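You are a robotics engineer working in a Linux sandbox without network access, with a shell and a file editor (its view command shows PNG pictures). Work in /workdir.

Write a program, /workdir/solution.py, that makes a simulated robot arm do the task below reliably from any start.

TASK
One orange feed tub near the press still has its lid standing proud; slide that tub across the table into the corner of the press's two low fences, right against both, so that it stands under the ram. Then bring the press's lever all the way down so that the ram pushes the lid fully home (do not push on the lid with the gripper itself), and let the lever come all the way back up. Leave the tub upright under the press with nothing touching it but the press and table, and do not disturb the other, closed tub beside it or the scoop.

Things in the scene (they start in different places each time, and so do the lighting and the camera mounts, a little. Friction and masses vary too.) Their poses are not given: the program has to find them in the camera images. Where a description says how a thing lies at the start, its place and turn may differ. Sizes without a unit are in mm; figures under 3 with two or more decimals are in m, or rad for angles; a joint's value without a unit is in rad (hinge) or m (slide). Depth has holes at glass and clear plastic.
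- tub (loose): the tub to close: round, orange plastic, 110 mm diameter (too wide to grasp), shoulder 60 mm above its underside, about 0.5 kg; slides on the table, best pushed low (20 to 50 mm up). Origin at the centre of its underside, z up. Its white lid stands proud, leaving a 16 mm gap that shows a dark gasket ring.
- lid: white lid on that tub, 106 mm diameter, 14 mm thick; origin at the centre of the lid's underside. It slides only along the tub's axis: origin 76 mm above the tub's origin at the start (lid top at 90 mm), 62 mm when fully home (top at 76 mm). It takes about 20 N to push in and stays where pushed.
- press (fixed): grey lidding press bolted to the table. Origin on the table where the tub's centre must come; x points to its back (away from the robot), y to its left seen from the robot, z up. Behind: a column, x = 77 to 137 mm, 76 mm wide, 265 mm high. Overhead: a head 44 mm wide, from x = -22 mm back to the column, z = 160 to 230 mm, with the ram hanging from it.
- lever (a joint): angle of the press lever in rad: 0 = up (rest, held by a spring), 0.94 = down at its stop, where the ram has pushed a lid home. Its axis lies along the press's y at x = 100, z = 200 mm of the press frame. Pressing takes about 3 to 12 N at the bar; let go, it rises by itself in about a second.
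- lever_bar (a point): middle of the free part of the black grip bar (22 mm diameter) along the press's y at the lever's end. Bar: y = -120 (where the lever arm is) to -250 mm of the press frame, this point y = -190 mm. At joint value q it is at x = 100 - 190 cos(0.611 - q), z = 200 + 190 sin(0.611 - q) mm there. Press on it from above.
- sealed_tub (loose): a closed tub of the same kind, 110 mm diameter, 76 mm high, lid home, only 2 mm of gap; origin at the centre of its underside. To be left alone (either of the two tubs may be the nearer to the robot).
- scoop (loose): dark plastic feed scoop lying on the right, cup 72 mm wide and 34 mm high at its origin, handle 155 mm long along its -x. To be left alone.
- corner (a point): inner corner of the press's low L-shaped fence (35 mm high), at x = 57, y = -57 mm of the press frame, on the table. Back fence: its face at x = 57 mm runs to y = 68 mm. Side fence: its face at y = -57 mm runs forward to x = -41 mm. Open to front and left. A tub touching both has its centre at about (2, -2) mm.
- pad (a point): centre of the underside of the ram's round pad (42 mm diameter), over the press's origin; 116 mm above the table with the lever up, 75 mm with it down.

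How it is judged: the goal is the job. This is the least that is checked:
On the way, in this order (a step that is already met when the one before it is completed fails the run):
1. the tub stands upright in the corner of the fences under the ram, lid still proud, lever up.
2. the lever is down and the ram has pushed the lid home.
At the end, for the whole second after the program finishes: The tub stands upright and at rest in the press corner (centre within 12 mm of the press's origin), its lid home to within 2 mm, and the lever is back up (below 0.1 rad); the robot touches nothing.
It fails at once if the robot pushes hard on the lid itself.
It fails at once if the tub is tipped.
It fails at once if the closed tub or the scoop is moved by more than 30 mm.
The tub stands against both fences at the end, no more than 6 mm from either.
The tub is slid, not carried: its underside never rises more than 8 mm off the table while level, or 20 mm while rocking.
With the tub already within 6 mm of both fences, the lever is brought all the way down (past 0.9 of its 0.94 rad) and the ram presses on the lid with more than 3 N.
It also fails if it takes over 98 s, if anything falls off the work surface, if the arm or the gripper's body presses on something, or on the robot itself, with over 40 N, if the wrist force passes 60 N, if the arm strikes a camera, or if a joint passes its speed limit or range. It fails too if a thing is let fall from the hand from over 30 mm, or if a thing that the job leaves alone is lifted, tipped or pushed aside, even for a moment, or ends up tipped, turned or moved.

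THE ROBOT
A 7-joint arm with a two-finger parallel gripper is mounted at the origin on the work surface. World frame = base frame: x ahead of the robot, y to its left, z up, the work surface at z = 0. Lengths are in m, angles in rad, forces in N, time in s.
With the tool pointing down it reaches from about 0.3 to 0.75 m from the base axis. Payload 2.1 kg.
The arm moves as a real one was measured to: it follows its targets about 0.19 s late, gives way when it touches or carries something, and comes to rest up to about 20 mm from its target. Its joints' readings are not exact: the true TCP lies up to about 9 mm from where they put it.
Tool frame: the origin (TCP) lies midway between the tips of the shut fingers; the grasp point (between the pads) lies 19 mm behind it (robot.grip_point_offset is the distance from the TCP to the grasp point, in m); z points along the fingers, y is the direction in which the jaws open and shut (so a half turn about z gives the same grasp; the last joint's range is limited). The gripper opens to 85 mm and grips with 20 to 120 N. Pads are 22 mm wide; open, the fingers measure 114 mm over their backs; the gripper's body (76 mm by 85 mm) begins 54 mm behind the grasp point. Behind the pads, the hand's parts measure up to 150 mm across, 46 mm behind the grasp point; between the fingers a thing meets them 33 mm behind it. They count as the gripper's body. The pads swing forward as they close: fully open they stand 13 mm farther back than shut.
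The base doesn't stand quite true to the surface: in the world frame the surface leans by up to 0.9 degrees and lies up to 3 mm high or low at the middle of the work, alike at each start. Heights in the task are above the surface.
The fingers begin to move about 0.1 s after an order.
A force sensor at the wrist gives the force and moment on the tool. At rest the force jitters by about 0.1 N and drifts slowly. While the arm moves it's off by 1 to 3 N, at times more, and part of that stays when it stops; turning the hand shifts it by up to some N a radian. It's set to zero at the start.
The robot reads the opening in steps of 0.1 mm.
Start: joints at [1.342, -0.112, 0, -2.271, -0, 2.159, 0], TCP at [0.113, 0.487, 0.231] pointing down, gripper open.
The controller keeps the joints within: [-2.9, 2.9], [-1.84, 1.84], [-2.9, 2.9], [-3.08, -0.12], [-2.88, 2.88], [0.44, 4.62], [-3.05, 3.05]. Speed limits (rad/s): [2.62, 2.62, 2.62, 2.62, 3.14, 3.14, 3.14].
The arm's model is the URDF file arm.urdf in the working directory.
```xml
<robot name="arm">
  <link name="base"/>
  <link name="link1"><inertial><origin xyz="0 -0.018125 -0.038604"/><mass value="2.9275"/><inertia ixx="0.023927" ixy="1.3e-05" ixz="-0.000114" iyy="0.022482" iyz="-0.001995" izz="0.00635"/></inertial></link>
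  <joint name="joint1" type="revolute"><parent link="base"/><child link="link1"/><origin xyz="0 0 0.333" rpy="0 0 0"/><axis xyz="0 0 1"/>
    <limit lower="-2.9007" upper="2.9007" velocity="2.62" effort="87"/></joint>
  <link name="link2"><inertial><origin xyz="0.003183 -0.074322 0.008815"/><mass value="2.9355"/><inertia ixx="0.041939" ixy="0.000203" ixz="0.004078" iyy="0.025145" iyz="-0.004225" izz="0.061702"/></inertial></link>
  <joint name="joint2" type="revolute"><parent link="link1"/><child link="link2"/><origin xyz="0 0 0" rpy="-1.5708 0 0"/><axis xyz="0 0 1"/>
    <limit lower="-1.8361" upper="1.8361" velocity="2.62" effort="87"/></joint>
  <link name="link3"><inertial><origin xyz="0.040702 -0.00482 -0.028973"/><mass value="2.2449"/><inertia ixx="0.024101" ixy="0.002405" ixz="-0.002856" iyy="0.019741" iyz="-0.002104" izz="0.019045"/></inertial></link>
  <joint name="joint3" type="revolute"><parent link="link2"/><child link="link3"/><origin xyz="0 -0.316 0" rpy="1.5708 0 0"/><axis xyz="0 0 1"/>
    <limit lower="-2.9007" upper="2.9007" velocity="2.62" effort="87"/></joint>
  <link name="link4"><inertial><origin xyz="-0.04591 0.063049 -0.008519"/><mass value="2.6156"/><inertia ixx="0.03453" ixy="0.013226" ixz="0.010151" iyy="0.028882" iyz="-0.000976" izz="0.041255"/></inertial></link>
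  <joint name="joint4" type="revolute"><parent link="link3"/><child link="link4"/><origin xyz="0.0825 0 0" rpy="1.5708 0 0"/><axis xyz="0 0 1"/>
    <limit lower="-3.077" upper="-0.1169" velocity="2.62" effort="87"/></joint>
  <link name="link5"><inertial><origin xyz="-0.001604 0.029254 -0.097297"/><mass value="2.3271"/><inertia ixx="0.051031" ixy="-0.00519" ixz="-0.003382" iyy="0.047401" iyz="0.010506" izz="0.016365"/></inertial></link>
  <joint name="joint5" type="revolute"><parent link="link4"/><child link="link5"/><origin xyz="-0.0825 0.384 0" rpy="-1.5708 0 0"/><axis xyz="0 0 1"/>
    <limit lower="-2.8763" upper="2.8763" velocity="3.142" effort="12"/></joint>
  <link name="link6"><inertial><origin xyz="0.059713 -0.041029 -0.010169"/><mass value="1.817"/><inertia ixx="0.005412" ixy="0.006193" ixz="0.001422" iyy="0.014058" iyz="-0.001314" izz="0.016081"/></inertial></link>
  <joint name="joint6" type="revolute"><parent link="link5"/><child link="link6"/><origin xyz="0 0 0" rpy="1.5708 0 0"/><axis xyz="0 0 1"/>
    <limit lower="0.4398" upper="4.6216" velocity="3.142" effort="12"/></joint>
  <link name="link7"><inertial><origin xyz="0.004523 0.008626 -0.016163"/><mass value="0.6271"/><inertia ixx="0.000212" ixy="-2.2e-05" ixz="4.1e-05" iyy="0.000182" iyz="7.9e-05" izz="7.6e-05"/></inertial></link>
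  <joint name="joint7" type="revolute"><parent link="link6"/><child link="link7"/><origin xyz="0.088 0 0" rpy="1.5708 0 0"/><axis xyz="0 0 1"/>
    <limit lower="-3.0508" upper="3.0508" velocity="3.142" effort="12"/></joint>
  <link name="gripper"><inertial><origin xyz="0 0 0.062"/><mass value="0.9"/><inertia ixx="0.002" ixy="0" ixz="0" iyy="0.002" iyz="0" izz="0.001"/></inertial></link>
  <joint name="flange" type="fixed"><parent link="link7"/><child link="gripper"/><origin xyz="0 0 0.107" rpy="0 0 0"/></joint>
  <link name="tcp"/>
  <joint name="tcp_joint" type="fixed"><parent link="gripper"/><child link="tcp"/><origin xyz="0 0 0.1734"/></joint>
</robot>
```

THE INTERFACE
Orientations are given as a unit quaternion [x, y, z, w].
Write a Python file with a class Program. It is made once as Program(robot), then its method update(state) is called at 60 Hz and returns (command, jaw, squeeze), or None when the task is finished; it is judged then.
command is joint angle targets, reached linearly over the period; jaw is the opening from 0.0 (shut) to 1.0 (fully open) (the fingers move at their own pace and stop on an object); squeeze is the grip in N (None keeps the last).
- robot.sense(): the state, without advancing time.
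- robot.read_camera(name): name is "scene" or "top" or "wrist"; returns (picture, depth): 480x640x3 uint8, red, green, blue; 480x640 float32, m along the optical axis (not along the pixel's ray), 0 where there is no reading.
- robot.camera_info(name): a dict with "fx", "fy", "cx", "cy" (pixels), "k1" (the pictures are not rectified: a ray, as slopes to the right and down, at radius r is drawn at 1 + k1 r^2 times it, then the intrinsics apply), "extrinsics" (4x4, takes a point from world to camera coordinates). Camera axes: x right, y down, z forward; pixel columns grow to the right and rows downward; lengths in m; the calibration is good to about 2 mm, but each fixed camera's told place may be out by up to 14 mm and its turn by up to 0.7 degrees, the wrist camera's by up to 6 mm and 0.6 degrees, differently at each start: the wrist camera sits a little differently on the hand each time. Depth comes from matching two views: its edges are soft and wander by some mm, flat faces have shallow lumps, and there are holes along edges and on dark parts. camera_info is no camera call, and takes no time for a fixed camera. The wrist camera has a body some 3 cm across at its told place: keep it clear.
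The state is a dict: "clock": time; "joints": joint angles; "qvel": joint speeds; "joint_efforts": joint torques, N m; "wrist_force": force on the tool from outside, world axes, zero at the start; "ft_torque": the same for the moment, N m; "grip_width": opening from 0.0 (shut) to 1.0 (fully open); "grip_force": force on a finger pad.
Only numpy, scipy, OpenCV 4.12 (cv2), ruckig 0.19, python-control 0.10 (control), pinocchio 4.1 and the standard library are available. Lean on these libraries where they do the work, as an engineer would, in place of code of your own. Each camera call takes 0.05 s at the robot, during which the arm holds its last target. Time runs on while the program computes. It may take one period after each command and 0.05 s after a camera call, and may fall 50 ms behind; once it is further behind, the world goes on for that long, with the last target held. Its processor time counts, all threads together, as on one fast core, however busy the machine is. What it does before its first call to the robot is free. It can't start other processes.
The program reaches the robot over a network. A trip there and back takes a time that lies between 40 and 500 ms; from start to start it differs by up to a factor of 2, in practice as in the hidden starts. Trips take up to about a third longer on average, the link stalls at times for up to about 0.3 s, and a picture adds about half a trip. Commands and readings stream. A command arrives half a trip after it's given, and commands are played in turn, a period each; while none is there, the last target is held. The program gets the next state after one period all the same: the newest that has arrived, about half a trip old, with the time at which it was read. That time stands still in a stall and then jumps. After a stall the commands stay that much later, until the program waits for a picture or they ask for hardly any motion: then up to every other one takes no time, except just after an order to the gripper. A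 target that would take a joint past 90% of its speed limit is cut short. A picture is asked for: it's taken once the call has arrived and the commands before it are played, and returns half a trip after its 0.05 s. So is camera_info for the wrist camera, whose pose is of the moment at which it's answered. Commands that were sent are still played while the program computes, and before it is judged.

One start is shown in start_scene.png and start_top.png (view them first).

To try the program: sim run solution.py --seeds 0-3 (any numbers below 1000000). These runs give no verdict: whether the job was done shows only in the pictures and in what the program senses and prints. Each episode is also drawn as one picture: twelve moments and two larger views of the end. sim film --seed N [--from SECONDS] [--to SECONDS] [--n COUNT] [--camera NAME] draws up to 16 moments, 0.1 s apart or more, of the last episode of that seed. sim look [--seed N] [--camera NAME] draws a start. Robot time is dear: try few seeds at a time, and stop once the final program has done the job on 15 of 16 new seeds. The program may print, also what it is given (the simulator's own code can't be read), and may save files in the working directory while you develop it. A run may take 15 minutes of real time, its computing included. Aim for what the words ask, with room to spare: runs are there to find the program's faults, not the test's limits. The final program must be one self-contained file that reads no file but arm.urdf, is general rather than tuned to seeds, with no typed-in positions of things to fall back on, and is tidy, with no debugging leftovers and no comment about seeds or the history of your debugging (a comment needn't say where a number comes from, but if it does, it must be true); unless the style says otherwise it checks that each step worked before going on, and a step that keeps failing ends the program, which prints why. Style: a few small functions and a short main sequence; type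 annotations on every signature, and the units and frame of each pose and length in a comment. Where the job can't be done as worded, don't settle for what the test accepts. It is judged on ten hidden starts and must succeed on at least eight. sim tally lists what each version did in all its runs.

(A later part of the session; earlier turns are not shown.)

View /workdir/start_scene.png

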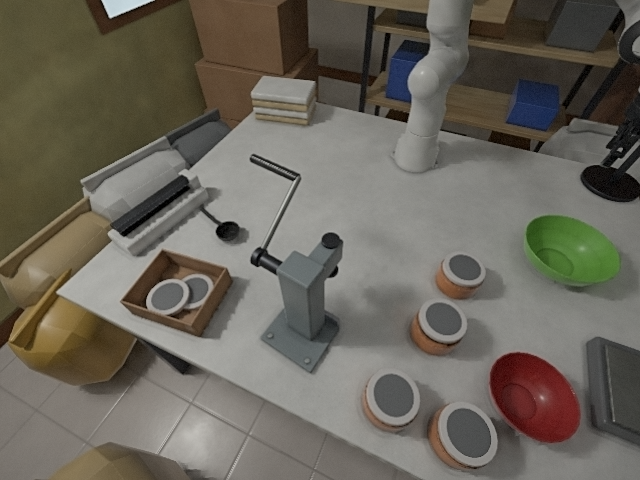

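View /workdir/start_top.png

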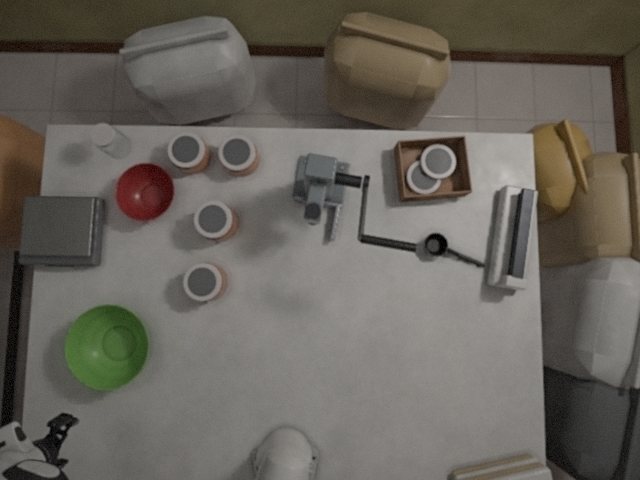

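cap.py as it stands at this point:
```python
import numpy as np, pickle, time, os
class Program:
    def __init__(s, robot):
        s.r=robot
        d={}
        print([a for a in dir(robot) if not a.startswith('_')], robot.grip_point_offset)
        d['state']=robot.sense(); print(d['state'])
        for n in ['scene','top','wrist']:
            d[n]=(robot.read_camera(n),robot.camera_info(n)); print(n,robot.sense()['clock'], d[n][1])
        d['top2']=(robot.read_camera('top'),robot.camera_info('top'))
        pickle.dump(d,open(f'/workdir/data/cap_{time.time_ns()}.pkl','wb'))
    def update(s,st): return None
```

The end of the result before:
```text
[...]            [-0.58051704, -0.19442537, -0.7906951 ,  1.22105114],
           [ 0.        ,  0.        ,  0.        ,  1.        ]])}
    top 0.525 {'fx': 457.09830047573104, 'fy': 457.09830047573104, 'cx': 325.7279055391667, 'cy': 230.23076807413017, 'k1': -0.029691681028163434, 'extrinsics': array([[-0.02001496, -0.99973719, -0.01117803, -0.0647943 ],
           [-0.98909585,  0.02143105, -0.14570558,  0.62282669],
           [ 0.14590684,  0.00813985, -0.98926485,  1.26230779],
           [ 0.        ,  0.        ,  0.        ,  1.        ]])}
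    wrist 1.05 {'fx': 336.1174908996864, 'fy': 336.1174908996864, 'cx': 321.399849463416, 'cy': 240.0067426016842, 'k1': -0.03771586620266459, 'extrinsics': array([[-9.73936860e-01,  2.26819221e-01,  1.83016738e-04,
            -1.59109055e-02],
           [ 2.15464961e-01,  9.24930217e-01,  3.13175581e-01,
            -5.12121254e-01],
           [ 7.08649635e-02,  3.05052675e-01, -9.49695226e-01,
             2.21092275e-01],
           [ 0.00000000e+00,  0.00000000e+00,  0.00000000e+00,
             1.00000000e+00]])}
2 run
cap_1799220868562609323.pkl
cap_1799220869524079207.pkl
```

```bash
cd /workdir; cat > util.py <<'E'
import numpy as np, pickle, glob, cv2
def cloud(depth,info):
    v,u=np.mgrid[:480,:640]
    x=(u-info['cx'])/info['fx']; y=(v-info['cy'])/info['fy']
    s=np.ones_like(x)
    for _ in range(5): s=1/(1+info['k1']*(x*x+y*y)*s*s)
    P=np.stack([x*s*depth,y*s*depth,depth],-1)
    T=np.linalg.inv(info['extrinsics'])
    return P@T[:3,:3].T+T[:3,3]
E
cat > v.py <<'E'
from util import *
import matplotlib; matplotlib.use('Agg'); import matplotlib.pyplot as plt
d=pickle.load(open(sorted(glob.glob('data/cap*'))[0],'rb'))
f,a=plt.subplots(2,3,figsize=(21,13))
for i,n in enumerate(['top','scene']):
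    (im,dp),info=d[n]; P=cloud(dp,info); z=np.where(dp>0,P[...,2],np.nan)
    print(n,np.linalg.inv(info['extrinsics'])[:3,3])
    a[i,0].imshow(z,vmin=-.02,vmax=.12,cmap='turbo')
    if n=='top': a[i,0].set_xlim(130,500);a[i,0].set_ylim(340,100)
    m=(dp>0)&(P[...,2]>-.03)
    p=P[m];o=np.argsort(p[:,2])
    a[i,1].scatter(-p[o,1],p[o,0],c=p[o,2],s=4,vmin=-.02,vmax=.32,cmap='turbo');a[i,1].set_xlim(-.45,.45);a[i,1].set_ylim(.3,1);a[i,1].set_aspect(1)
    a[i,2].scatter(-p[o,1],p[o,0],c=im[m][o]/255,s=4);a[i,2].set_xlim(-.45,.45);a[i,2].set_ylim(.3,1);a[i,2].set_aspect(1)
print(np.linalg.inv(d['wrist'][1]['extrinsics']))
plt.tight_layout();plt.savefig('m.png',dpi=90)
E
python3 v.py
```

View /workdir/m.png

```text
top [ 0.4305591  -0.08840009  1.33878177]
scene [1.03758771 0.06459869 0.76660923]
[[-9.73936860e-01  2.15464961e-01  7.08649635e-02  7.91802727e-02]
 [ 2.26819221e-01  9.24930217e-01  3.05052675e-01  4.09840532e-01]
 [ 1.83016738e-04  3.13175581e-01 -9.49695226e-01  3.70357061e-01]
 [ 0.00000000e+00  0.00000000e+00  0.00000000e+00  1.00000000e+00]]
```

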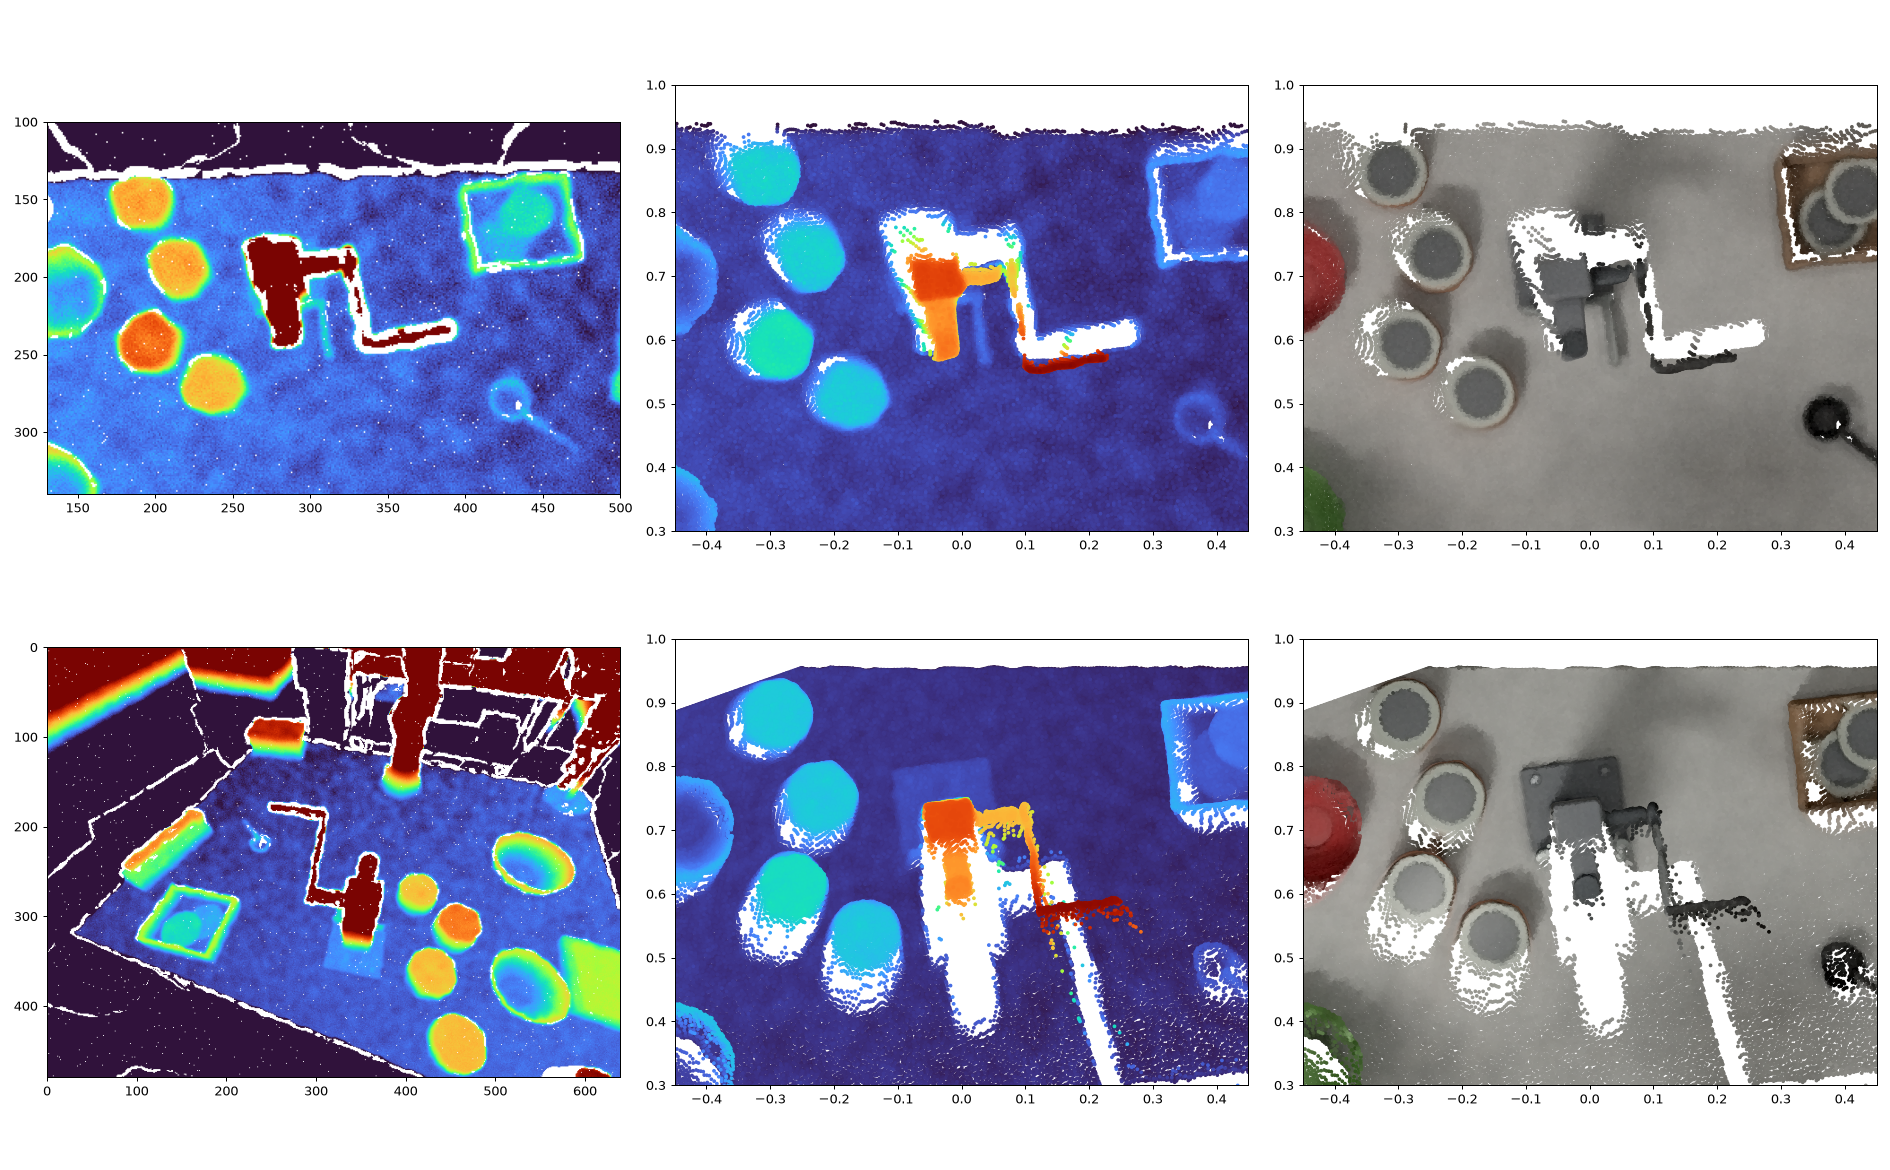

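```bash
cd /workdir; cat > cap.py <<'E'
import pickle, time
class Program:
    def __init__(s, robot):
        d={}
        for n in ['scene','top']:
            d[n]=(robot.read_camera(n),robot.camera_info(n))
        t=time.time_ns(); print(t)
        pickle.dump(d,open(f'/workdir/data/cap_{t}.pkl','wb'))
    def update(s,st): return None
E
mv data/cap_1799220868562609323.pkl data/s001.pkl; mv data/cap_1799220869524079207.pkl data/s000.pkl
sim run cap.py --seeds 2-19 > log; python3 - <<'E'
import re,os
for s,t in re.findall(r'seed (\d+):.*?printed:\s+(\d+)',open('log').read(),re.S): os.rename(f'data/cap_{t}.pkl',f'data/s{int(s):03d}.pkl')
E
grep seed log | tr '\n' ' '
cat > v.py <<'E'
from util import *
import matplotlib; matplotlib.use('Agg'); import matplotlib.pyplot as plt
f,a=plt.subplots(4,5,figsize=(22,17))
for fn,ax in zip(sorted(glob.glob('data/s0*')),a.flat):
    d=pickle.load(open(fn,'rb'))
    (im,dp),info=d['top']; P=cloud(dp,info)
    m=(dp>0)&(abs(P[...,2])<.03)&(P[...,0]>.2)&(P[...,0]<.85)&(abs(P[...,1])<.4)
    p=P[m]
    for th in (.03,.01,.005):
        c=np.linalg.lstsq(np.c_[p[:,:2],np.ones(len(p))],p[:,2],rcond=None)[0]; p=p[abs(p[:,:2]@c[:2]+c[2]-p[:,2])<th]
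    P[...,2]-=P[...,:2]@c[:2]+c[2]
    p=P[(dp>0)&(P[...,2]>.012)];o=np.argsort(p[:,2])
    ax.scatter(-p[o,1],p[o,0],c=p[o,2],s=4,vmin=0,vmax=.11,cmap='turbo');ax.set_xlim(-.55,.35);ax.set_ylim(.25,.95);ax.set_aspect(1);ax.set_title(fn);ax.grid()
plt.tight_layout();plt.savefig('m.png',dpi=90)
E
python3 v.py
```

View /workdir/m.png

```text
seed 2: ran (1.85 s) seed 3: ran (1.88 s) seed 4: ran (1.87 s) seed 5: ran (2.07 s) seed 6: ran (2.02 s) seed 7: ran (2.04 s) seed 8: ran (2.18 s) seed 9: ran (1.78 s) seed 10: ran (1.99 s) seed 11: ran (1.76 s) seed 12: ran (2.1 s) seed 13: ran (2.06 s) seed 14: ran (1.8 s) seed 15: ran (2.02 s) seed 16: ran (2.03 s) seed 17: ran (1.85 s) seed 18: ran (1.82 s) seed 19: ran (1.92 s)
```

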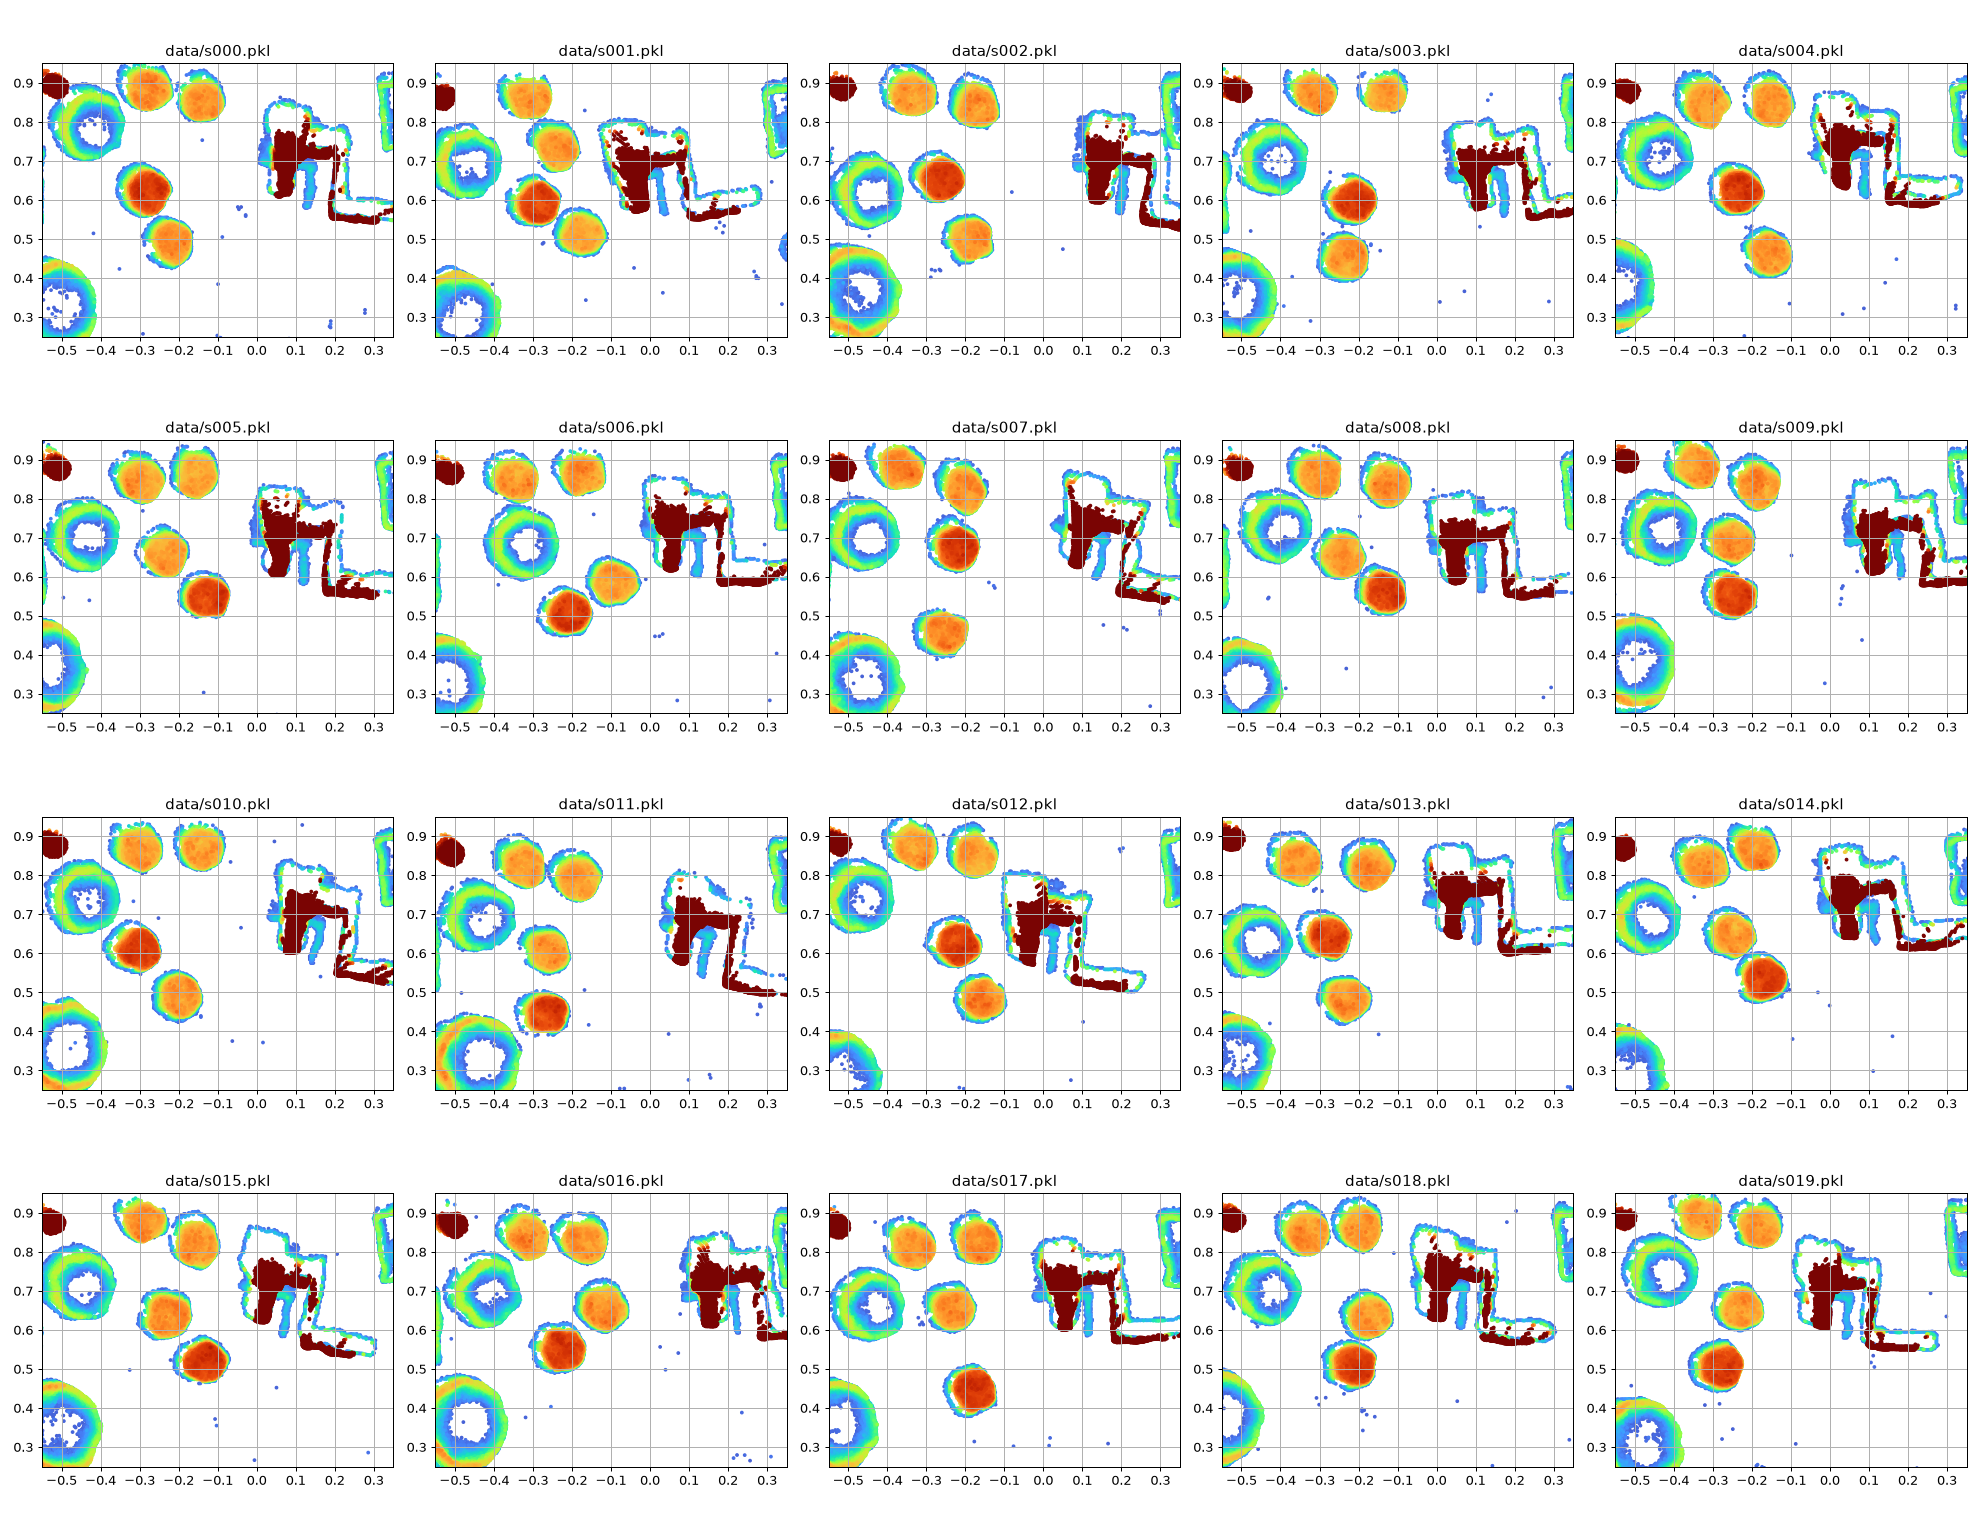

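```bash
cd /workdir; cat > kin.py <<'E'
import numpy as np, pinocchio as pin
from scipy.spatial.transform import Rotation as Rot
M=pin.buildModelFromUrdf('/workdir/arm.urdf'); D=M.createData(); F=M.getFrameId('tcp')
def fk(q):
    pin.framesForwardKinematics(M,D,np.asarray(q,float)); return D.oMf[F].homogeneous.copy()
def pose(p,yaw,tilt):
    T=np.eye(4); T[:3,:3]=Rot.from_euler('ZYX',[yaw,-tilt,np.pi]).as_matrix(); T[:3,3]=p; return T
def ik(T,q,n=60):
    q=q.copy()
    for _ in range(n):
        C=fk(q); e=np.r_[T[:3,3]-C[:3,3],pin.log3(T[:3,:3]@C[:3,:3].T)]
        J=pin.computeFrameJacobian(M,D,q,F,pin.LOCAL_WORLD_ALIGNED)
        Ji=J.T@np.linalg.inv(J@J.T+1e-4*np.eye(6))
        z=np.zeros(7); z[2]=-.1*q[2]
        dq=Ji@e+z-Ji@J@z
        q+=dq*min(1,.3/max(abs(dq).max(),1e-9))
    return q
E
cat > ex.py <<E
$(cat kin.py)
import pickle
class Program:
    def __init__(s,r): s.r=r; s.st=r.sense(); s.q=s.st['joints'].copy(); s.jaw=1.; s.log=[]; s.pics=[]; s.g=s.main()
    def update(s,st):
        s.st=st
        if next(s.g,1)==1:
            pickle.dump((s.log,s.pics),open('/workdir/data/ex.pkl','wb')); return None
        s.log.append((s.q.copy(),st)); return s.q,s.jaw,None
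    def mj(s,T,t):
        a=s.q.copy(); b=ik(T,a)
        for u in np.linspace(0,1,int(t*60)): s.q=a+(b-a)*u**3*(10-15*u+6*u*u); yield
    def ml(s,p,yaw,tilt,t):
        a=fk(s.q)[:3,3]
        for u in np.linspace(0,1,int(t*60)): s.q=ik(pose(a+(np.array(p)-a)*u*u*(3-2*u),yaw,tilt),s.q,2); yield
    def w(s,t):
        for _ in range(int(t*60)): yield
    def pic(s):
        s.pics.append((s.r.read_camera('wrist'),s.r.camera_info('wrist'),s.r.sense(),s.r.read_camera('top'),s.r.camera_info('top')))
    def main(s):
        yield from s.mj(pose([.50,.22,.33],0,.1),2.5); yield from s.w(1.2); s.pic()
        s.jaw=.7
        yield from s.mj(pose([.42,.05,.27],0,.35),2); yield from s.w(1.2); s.pic()
        yield from s.mj(pose([.38,.05,.15],-.8,.3),2); yield from s.w(1.)
        yield from s.ml([.38,.05,.05],-.8,.3,1.5); yield from s.w(1.); s.pic()
        yield from s.ml([.38,-.15,.05],-.8,.3,3); yield from s.w(1.)
        s.jaw=0
        yield from s.ml([.44,-.15,.05],-.8,.3,2); yield from s.w(1.); s.pic()
        yield from s.ml([.42,-.15,.05],-.8,.3,2); yield from s.w(1.)
E
sim run ex.py --seeds 1
cat > v2.py <<'E'
from util import *; from kin import *
import matplotlib; matplotlib.use('Agg'); import matplotlib.pyplot as plt
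log,pics=pickle.load(open('data/ex.pkl','rb'))
f,a=plt.subplots(4,4,figsize=(22,17))
for i,((im,dp),info,st,_,_) in enumerate(pics):
    a[0,i].imshow(im); P=cloud(dp,info); a[1,i].imshow(np.where(dp>0,P[...,2],np.nan),vmin=-.01,vmax=.12,cmap='turbo')
    print(np.round(np.linalg.inv(fk(st['joints']))@np.linalg.inv(info['extrinsics']),4))
c=np.array([fk(q)[:3,3] for q,s in log]);m=np.array([fk(s['joints'])[:3,3] for q,s in log])
for k in range(3): a[2,k].plot(c[:,k]);a[2,k].plot(m[:,k]);a[2,k].grid()
a[2,3].plot([s['wrist_force'] for q,s in log])
a[3,0].plot((m[22:]-c[:-22])*1e3);a[3,0].set_ylim(-20,20);a[3,0].grid()
dq=np.array([s['joints'] for q,s in log])[22:]-np.array([q for q,s in log])[:-22]
a[3,1].plot(dq);a[3,1].legend(range(1,8));a[3,1].set_ylim(-.04,.04);a[3,1].grid()
a[3,2].plot([s['clock']-i/60 for i,(q,s) in enumerate(log)])
a[3,3].plot([s['grip_width'] for i,(q,s) in enumerate(log)])
plt.tight_layout();plt.savefig('m.png',dpi=90)
E
python3 v2.py
```

View /workdir/m.png

```text
seed 1: ran (27.18 s)
  peaks (forces smoothed over 0.04 s; joint_speed as a share of its limit): {'wrist_N': 0.84, 'joint_speed': 0.35}
seed 1 drawn, picture: /workdir/pics/film_21_1.png
1 run
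[[ 0.000e+00  9.481e-01  3.181e-01 -8.320e-02]
 [-1.000e+00  1.000e-04 -2.000e-04 -1.580e-02]
 [-2.000e-04 -3.181e-01  9.481e-01 -1.412e-01]
 [ 0.000e+00  0.000e+00  0.000e+00  1.000e+00]]
[[-0.000e+00  9.481e-01  3.181e-01 -8.320e-02]
 [-1.000e+00  1.000e-04 -2.000e-04 -1.580e-02]
 [-2.000e-04 -3.181e-01  9.481e-01 -1.412e-01]
 [ 0.000e+00  0.000e+00  0.000e+00  1.000e+00]]
[[ 0.000e+00  9.480e-01  3.181e-01 -8.320e-02]
 [-1.000e+00  1.000e-04 -2.000e-04 -1.580e-02]
 [-2.000e-04 -3.181e-01  9.480e-01 -1.412e-01]
 [ 0.000e+00  0.000e+00  0.000e+00  1.000e+00]]
[[-0.000e+00  9.481e-01  3.181e-01 -8.330e-02]
 [-1.000e+00  1.000e-04 -2.000e-04 -1.580e-02]
 [-2.000e-04 -3.181e-01  9.481e-01 -1.412e-01]
 [ 0.000e+00  0.000e+00  0.000e+00  1.000e+00]]
```

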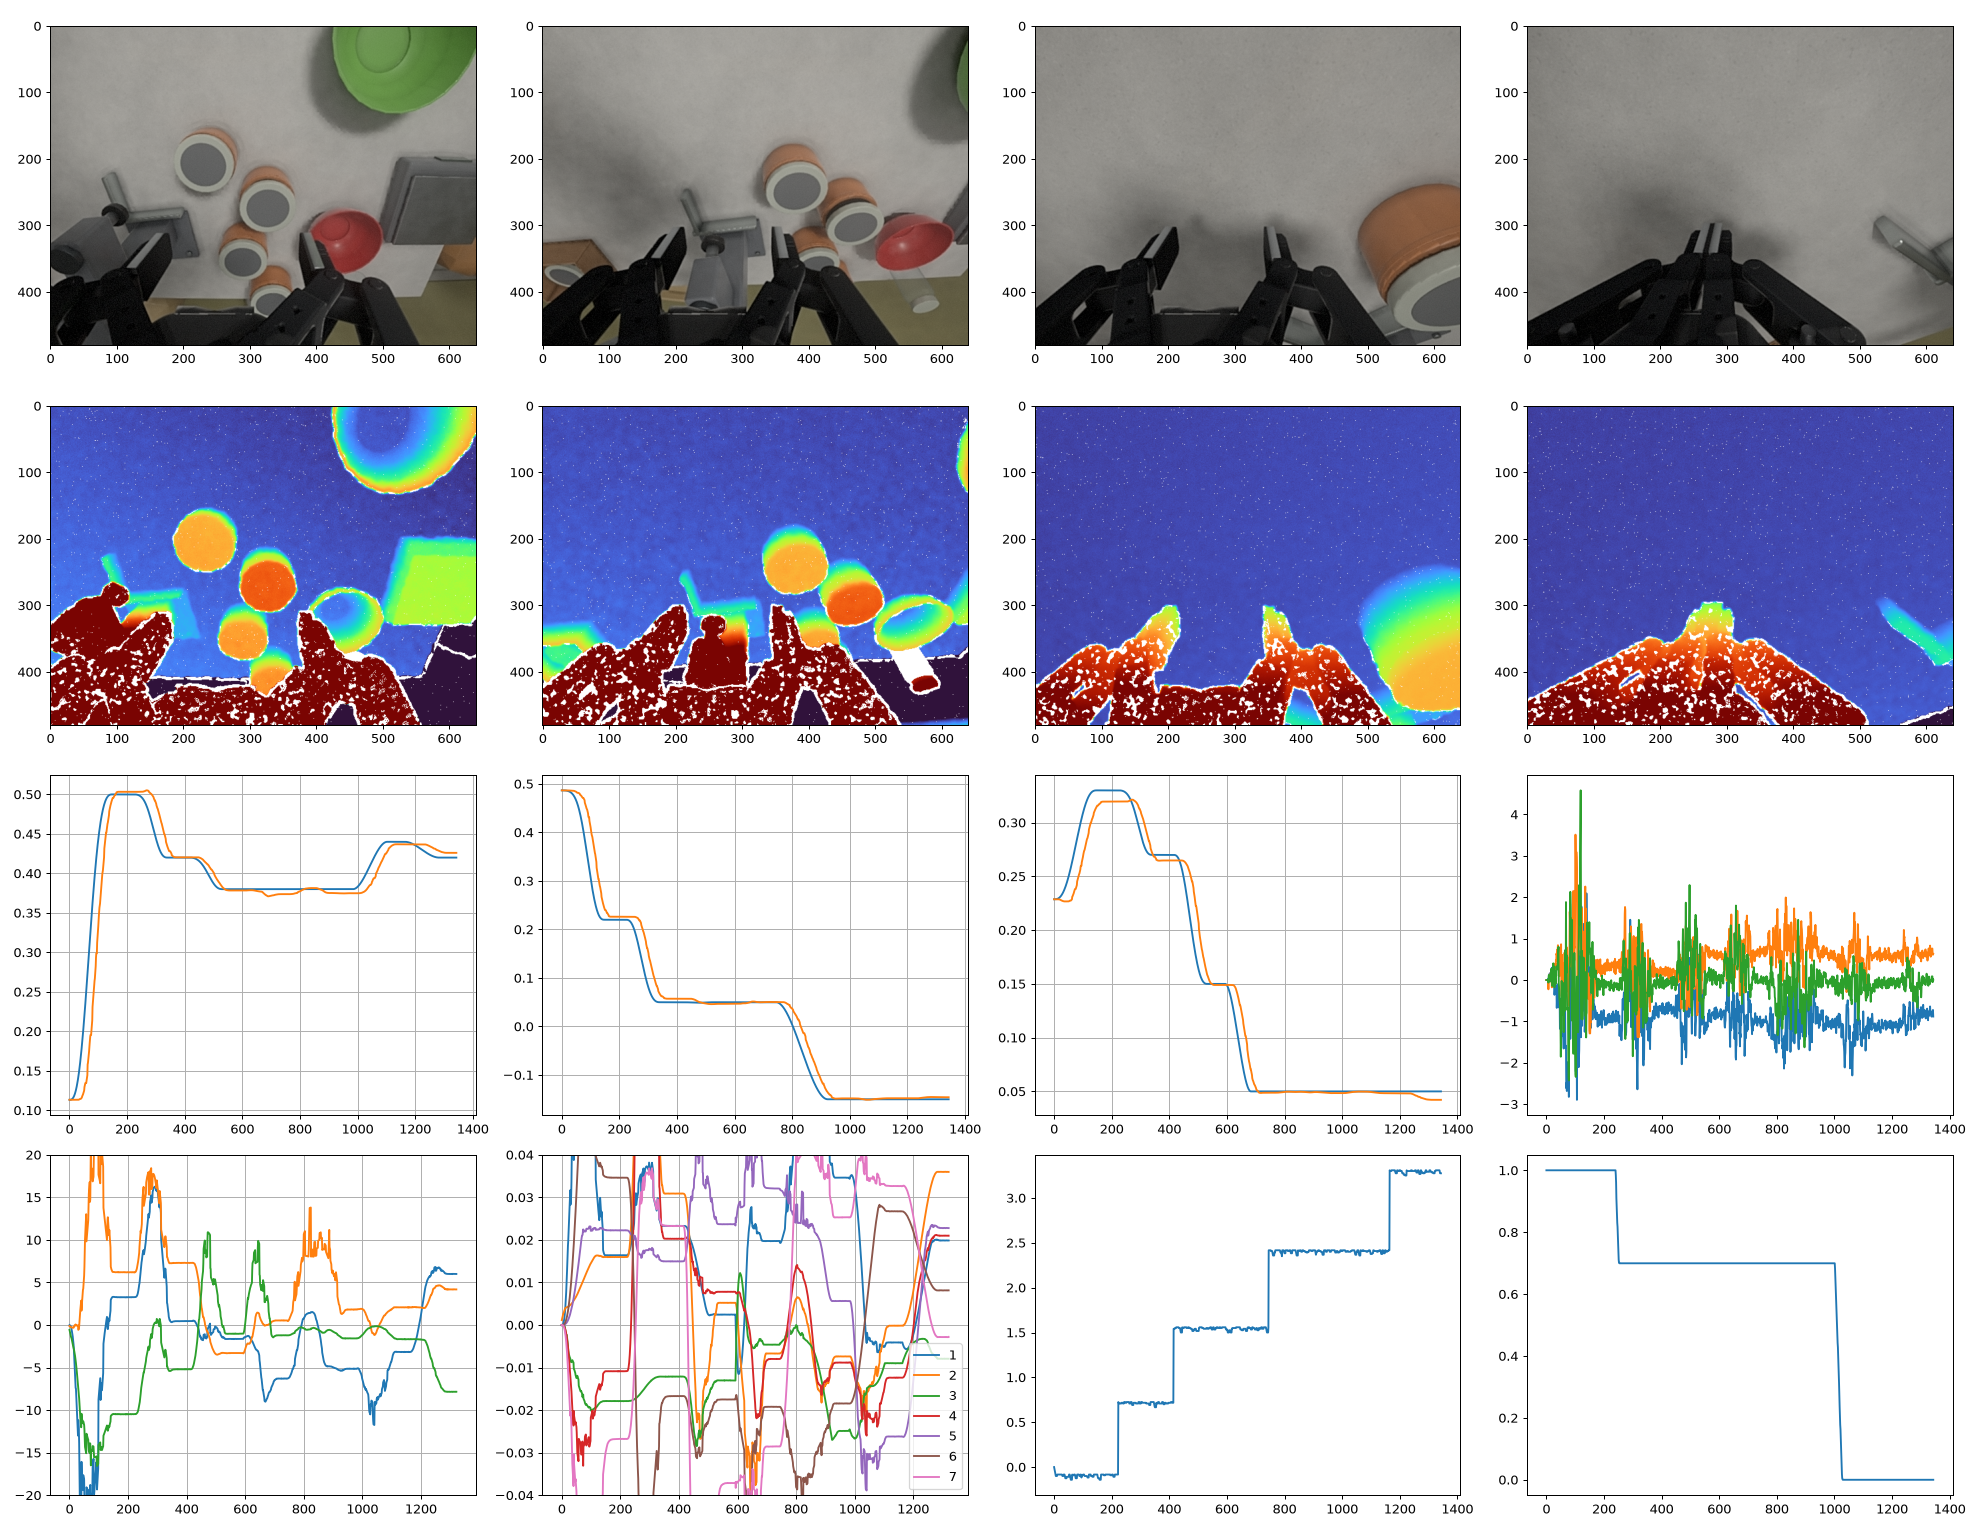

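```bash
cd /workdir; cat >> util.py <<'E'
def level(P,dp):
    m=(dp>0)&(abs(P[...,2])<.03)&(P[...,0]>.2)&(P[...,0]<.85)&(abs(P[...,1])<.4)
    p=P[m]
    for th in (.015,.008,.004,.004):
        c=np.linalg.lstsq(np.c_[p[:,:2],np.ones(len(p))],p[:,2],rcond=None)[0]; p=p[abs(p[:,:2]@c[:2]+c[2]-p[:,2])<th]
    P=P.copy();P[...,2]-=P[...,:2]@c[:2]+c[2]
    return P,c
E
cat > v3.py <<'E'
from util import *; from kin import *
import matplotlib; matplotlib.use('Agg'); import matplotlib.pyplot as plt
log,pics=pickle.load(open('data/ex.pkl','rb'))
f,a=plt.subplots(3,3,figsize=(22,20))
for i,((im,dp),info,st,(ti,td),tinfo) in enumerate(pics):
    P,c=level(cloud(dp,info),dp); print(c, c@[.55,.1,1], level(cloud(td,tinfo),td)[1])
    if i<2:
        m=(dp>.2)&(P[...,2]>.006);p=P[m];o=np.argsort(p[:,2])
        a[i,0].scatter(-p[o,1],p[o,0],c=p[o,2],s=3,vmin=0,vmax=.11,cmap='turbo');a[i,1].scatter(-p[o,1],p[o,0],c=im[m][o]/255,s=3)
        for ax in a[i,:2]: ax.set_xlim(-.52,.1);ax.set_ylim(.4,.85);ax.set_aspect(1);ax.grid()
        k=abs(p[:,1]-.02)<.1;a[i,2].scatter(p[k,0],p[k,2],c=p[k,1],s=2);a[i,2].set_aspect(1);a[i,2].set_xlim(.5,.85)
    if i==2:
        a[2,0].imshow(im)
        T=np.linalg.inv(fk(st['joints'])); p=cloud(dp,info)[(dp>0)&(dp<.19)]@T[:3,:3].T+T[:3,3]
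        p=p[(abs(p[:,1])<.09)&(abs(p[:,0])<.05)]
        a[2,1].scatter(p[:,1],p[:,2],c=p[:,0],s=2,cmap='turbo',vmin=-.04,vmax=.02);a[2,1].set_aspect(1);a[2,1].grid()
        a[2,2].scatter(p[:,0],p[:,2],c=p[:,1],s=2,cmap='turbo');a[2,2].set_aspect(1);a[2,2].grid()
plt.tight_layout();plt.savefig('m.png',dpi=90)
E
python3 v3.py
```

View /workdir/m.png

View /workdir/pics/film_21_1.png

```text
[ 0.01644074 -0.00787779 -0.00457783] 0.0036767969501144207 [-0.00054383  0.01243332 -0.00237852]
[ 0.01194774 -0.00241644 -0.00340463] 0.0029249822979001256 [-8.35735722e-05  1.24434247e-02 -2.60910124e-03]
[ 0.01129249  0.00025662 -0.00379782] 0.0024387141702382482 [-0.00103527  0.01232607 -0.00219138]
[ 0.00858604 -0.00156434 -0.00420405] 0.0003618372807795761 [-0.00161594  0.01231255 -0.00168695]
```

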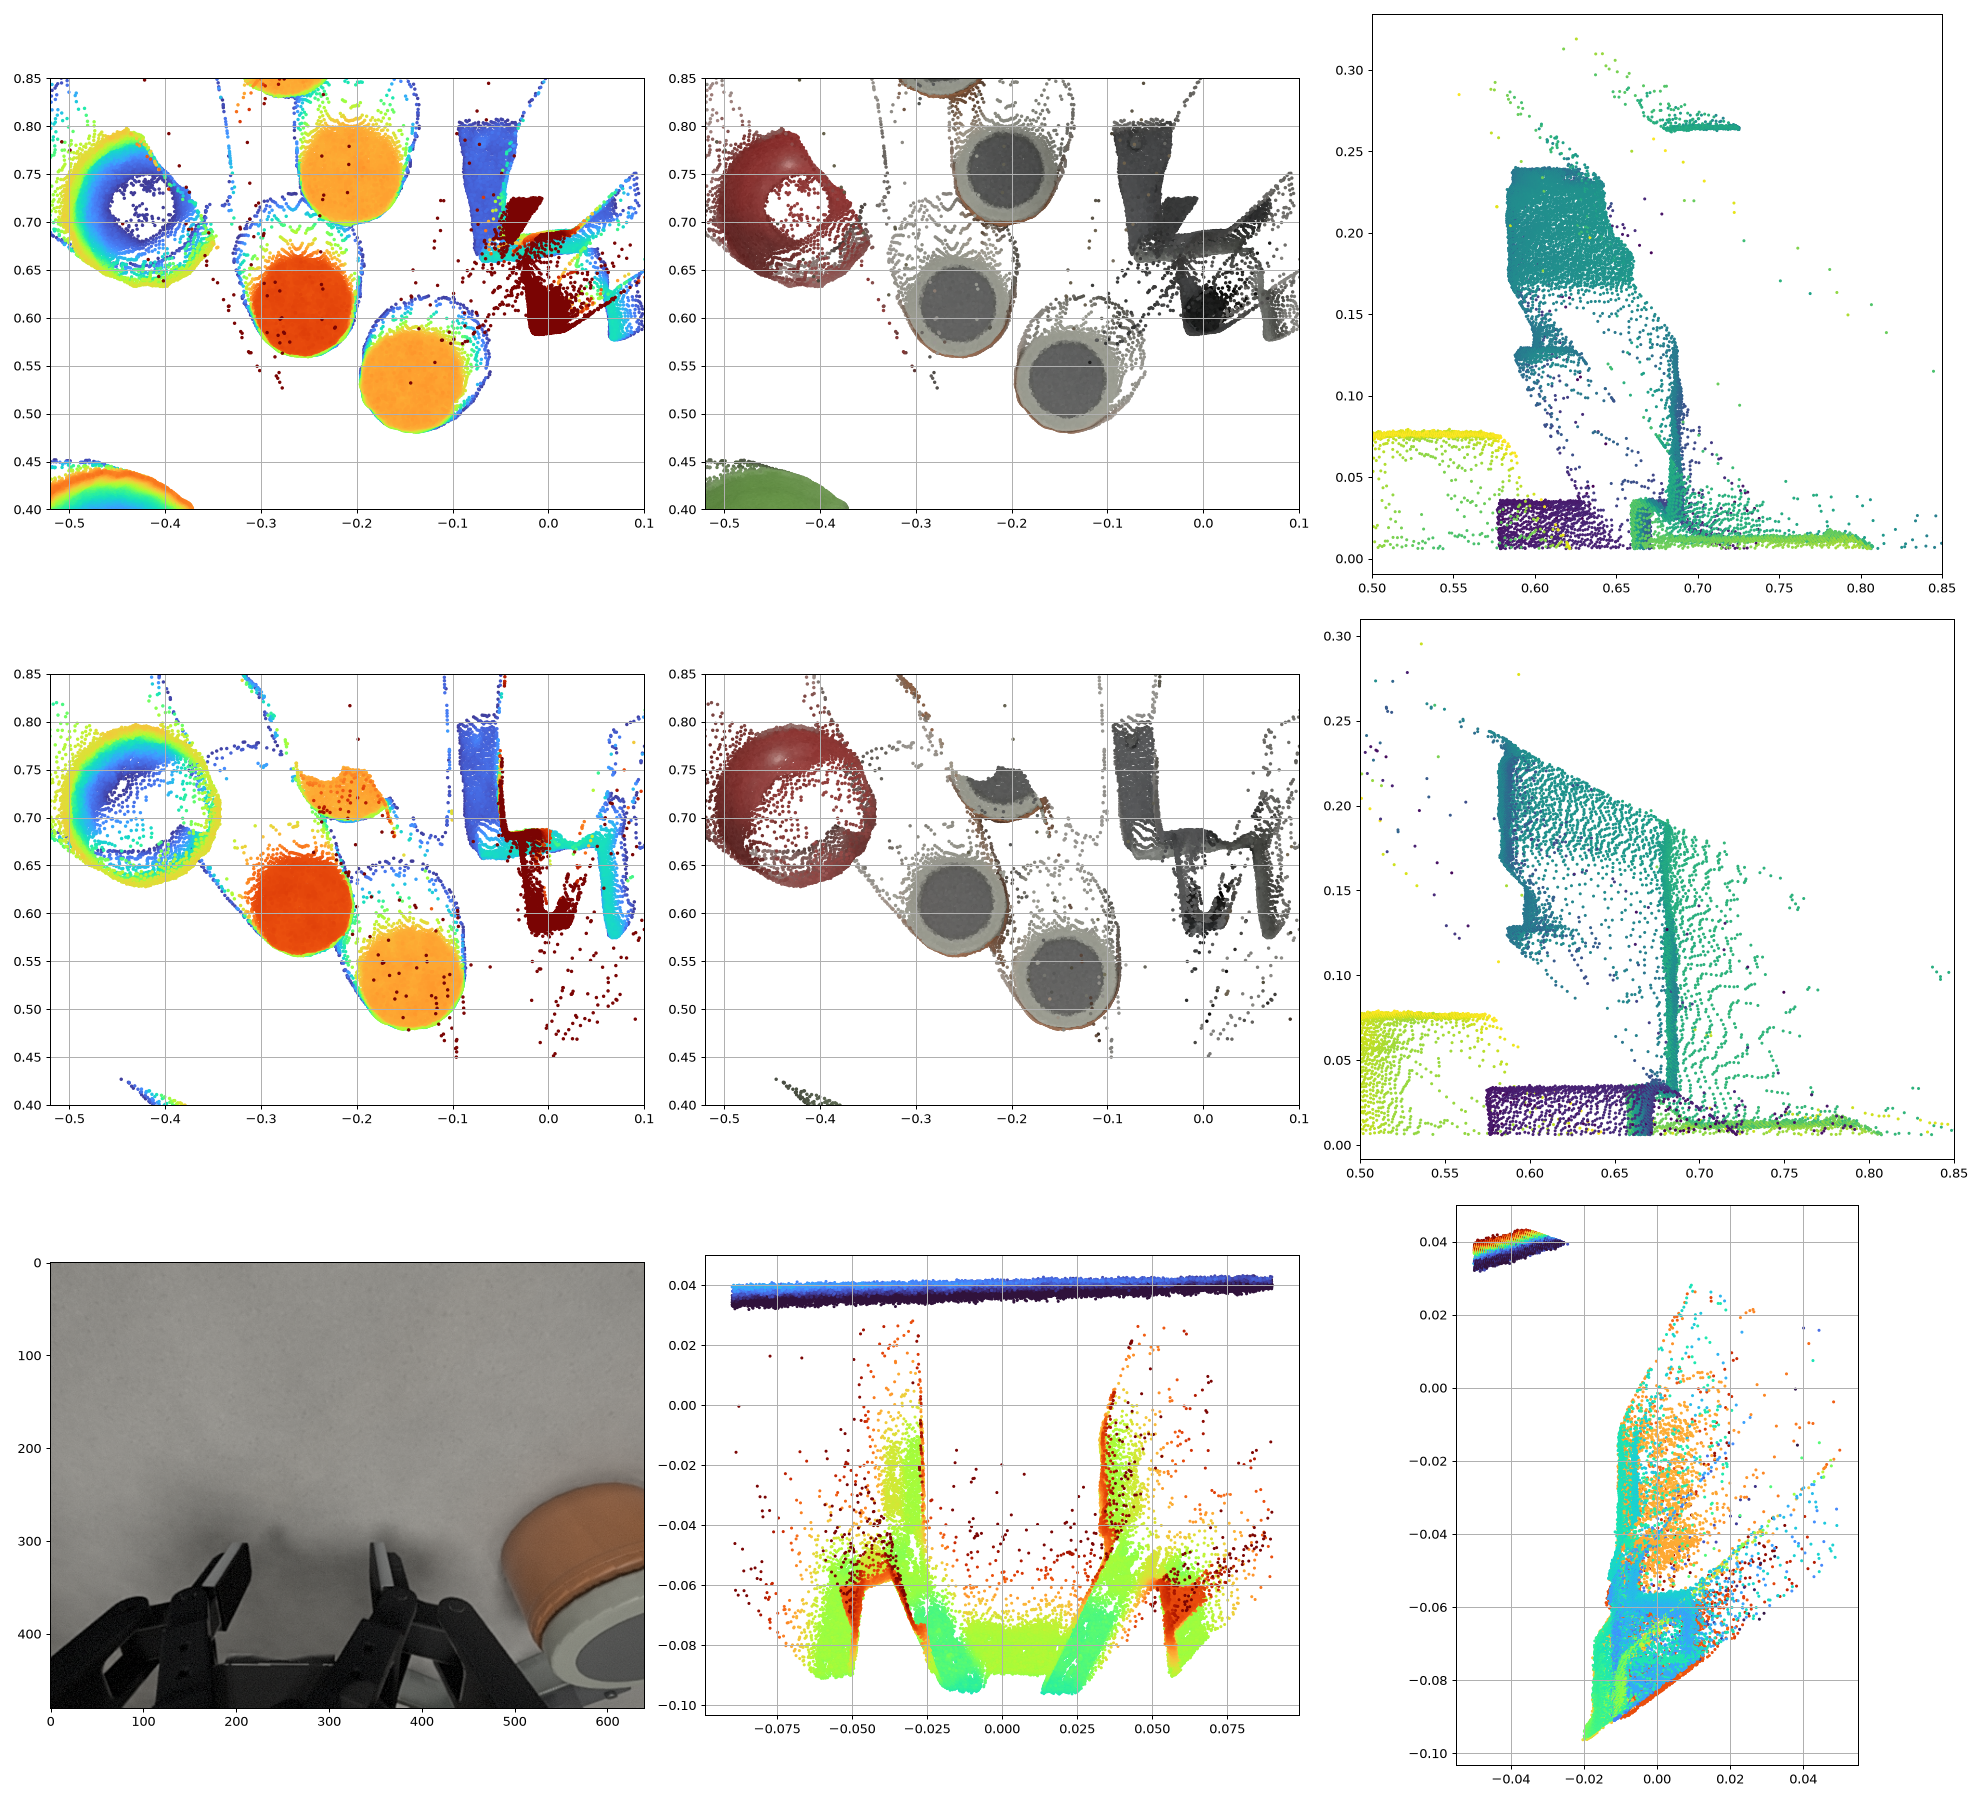

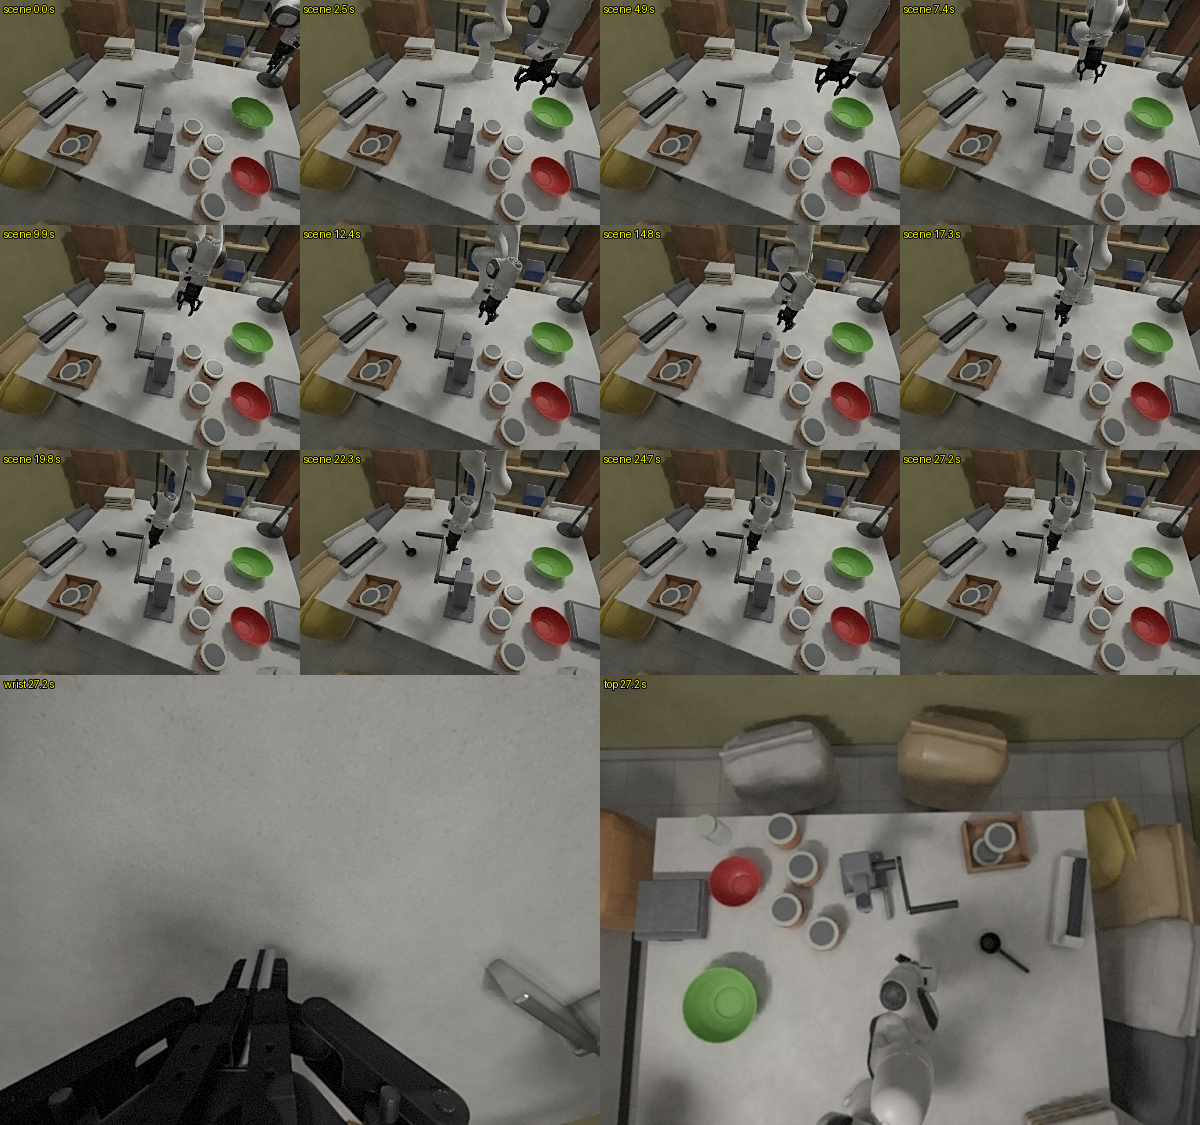

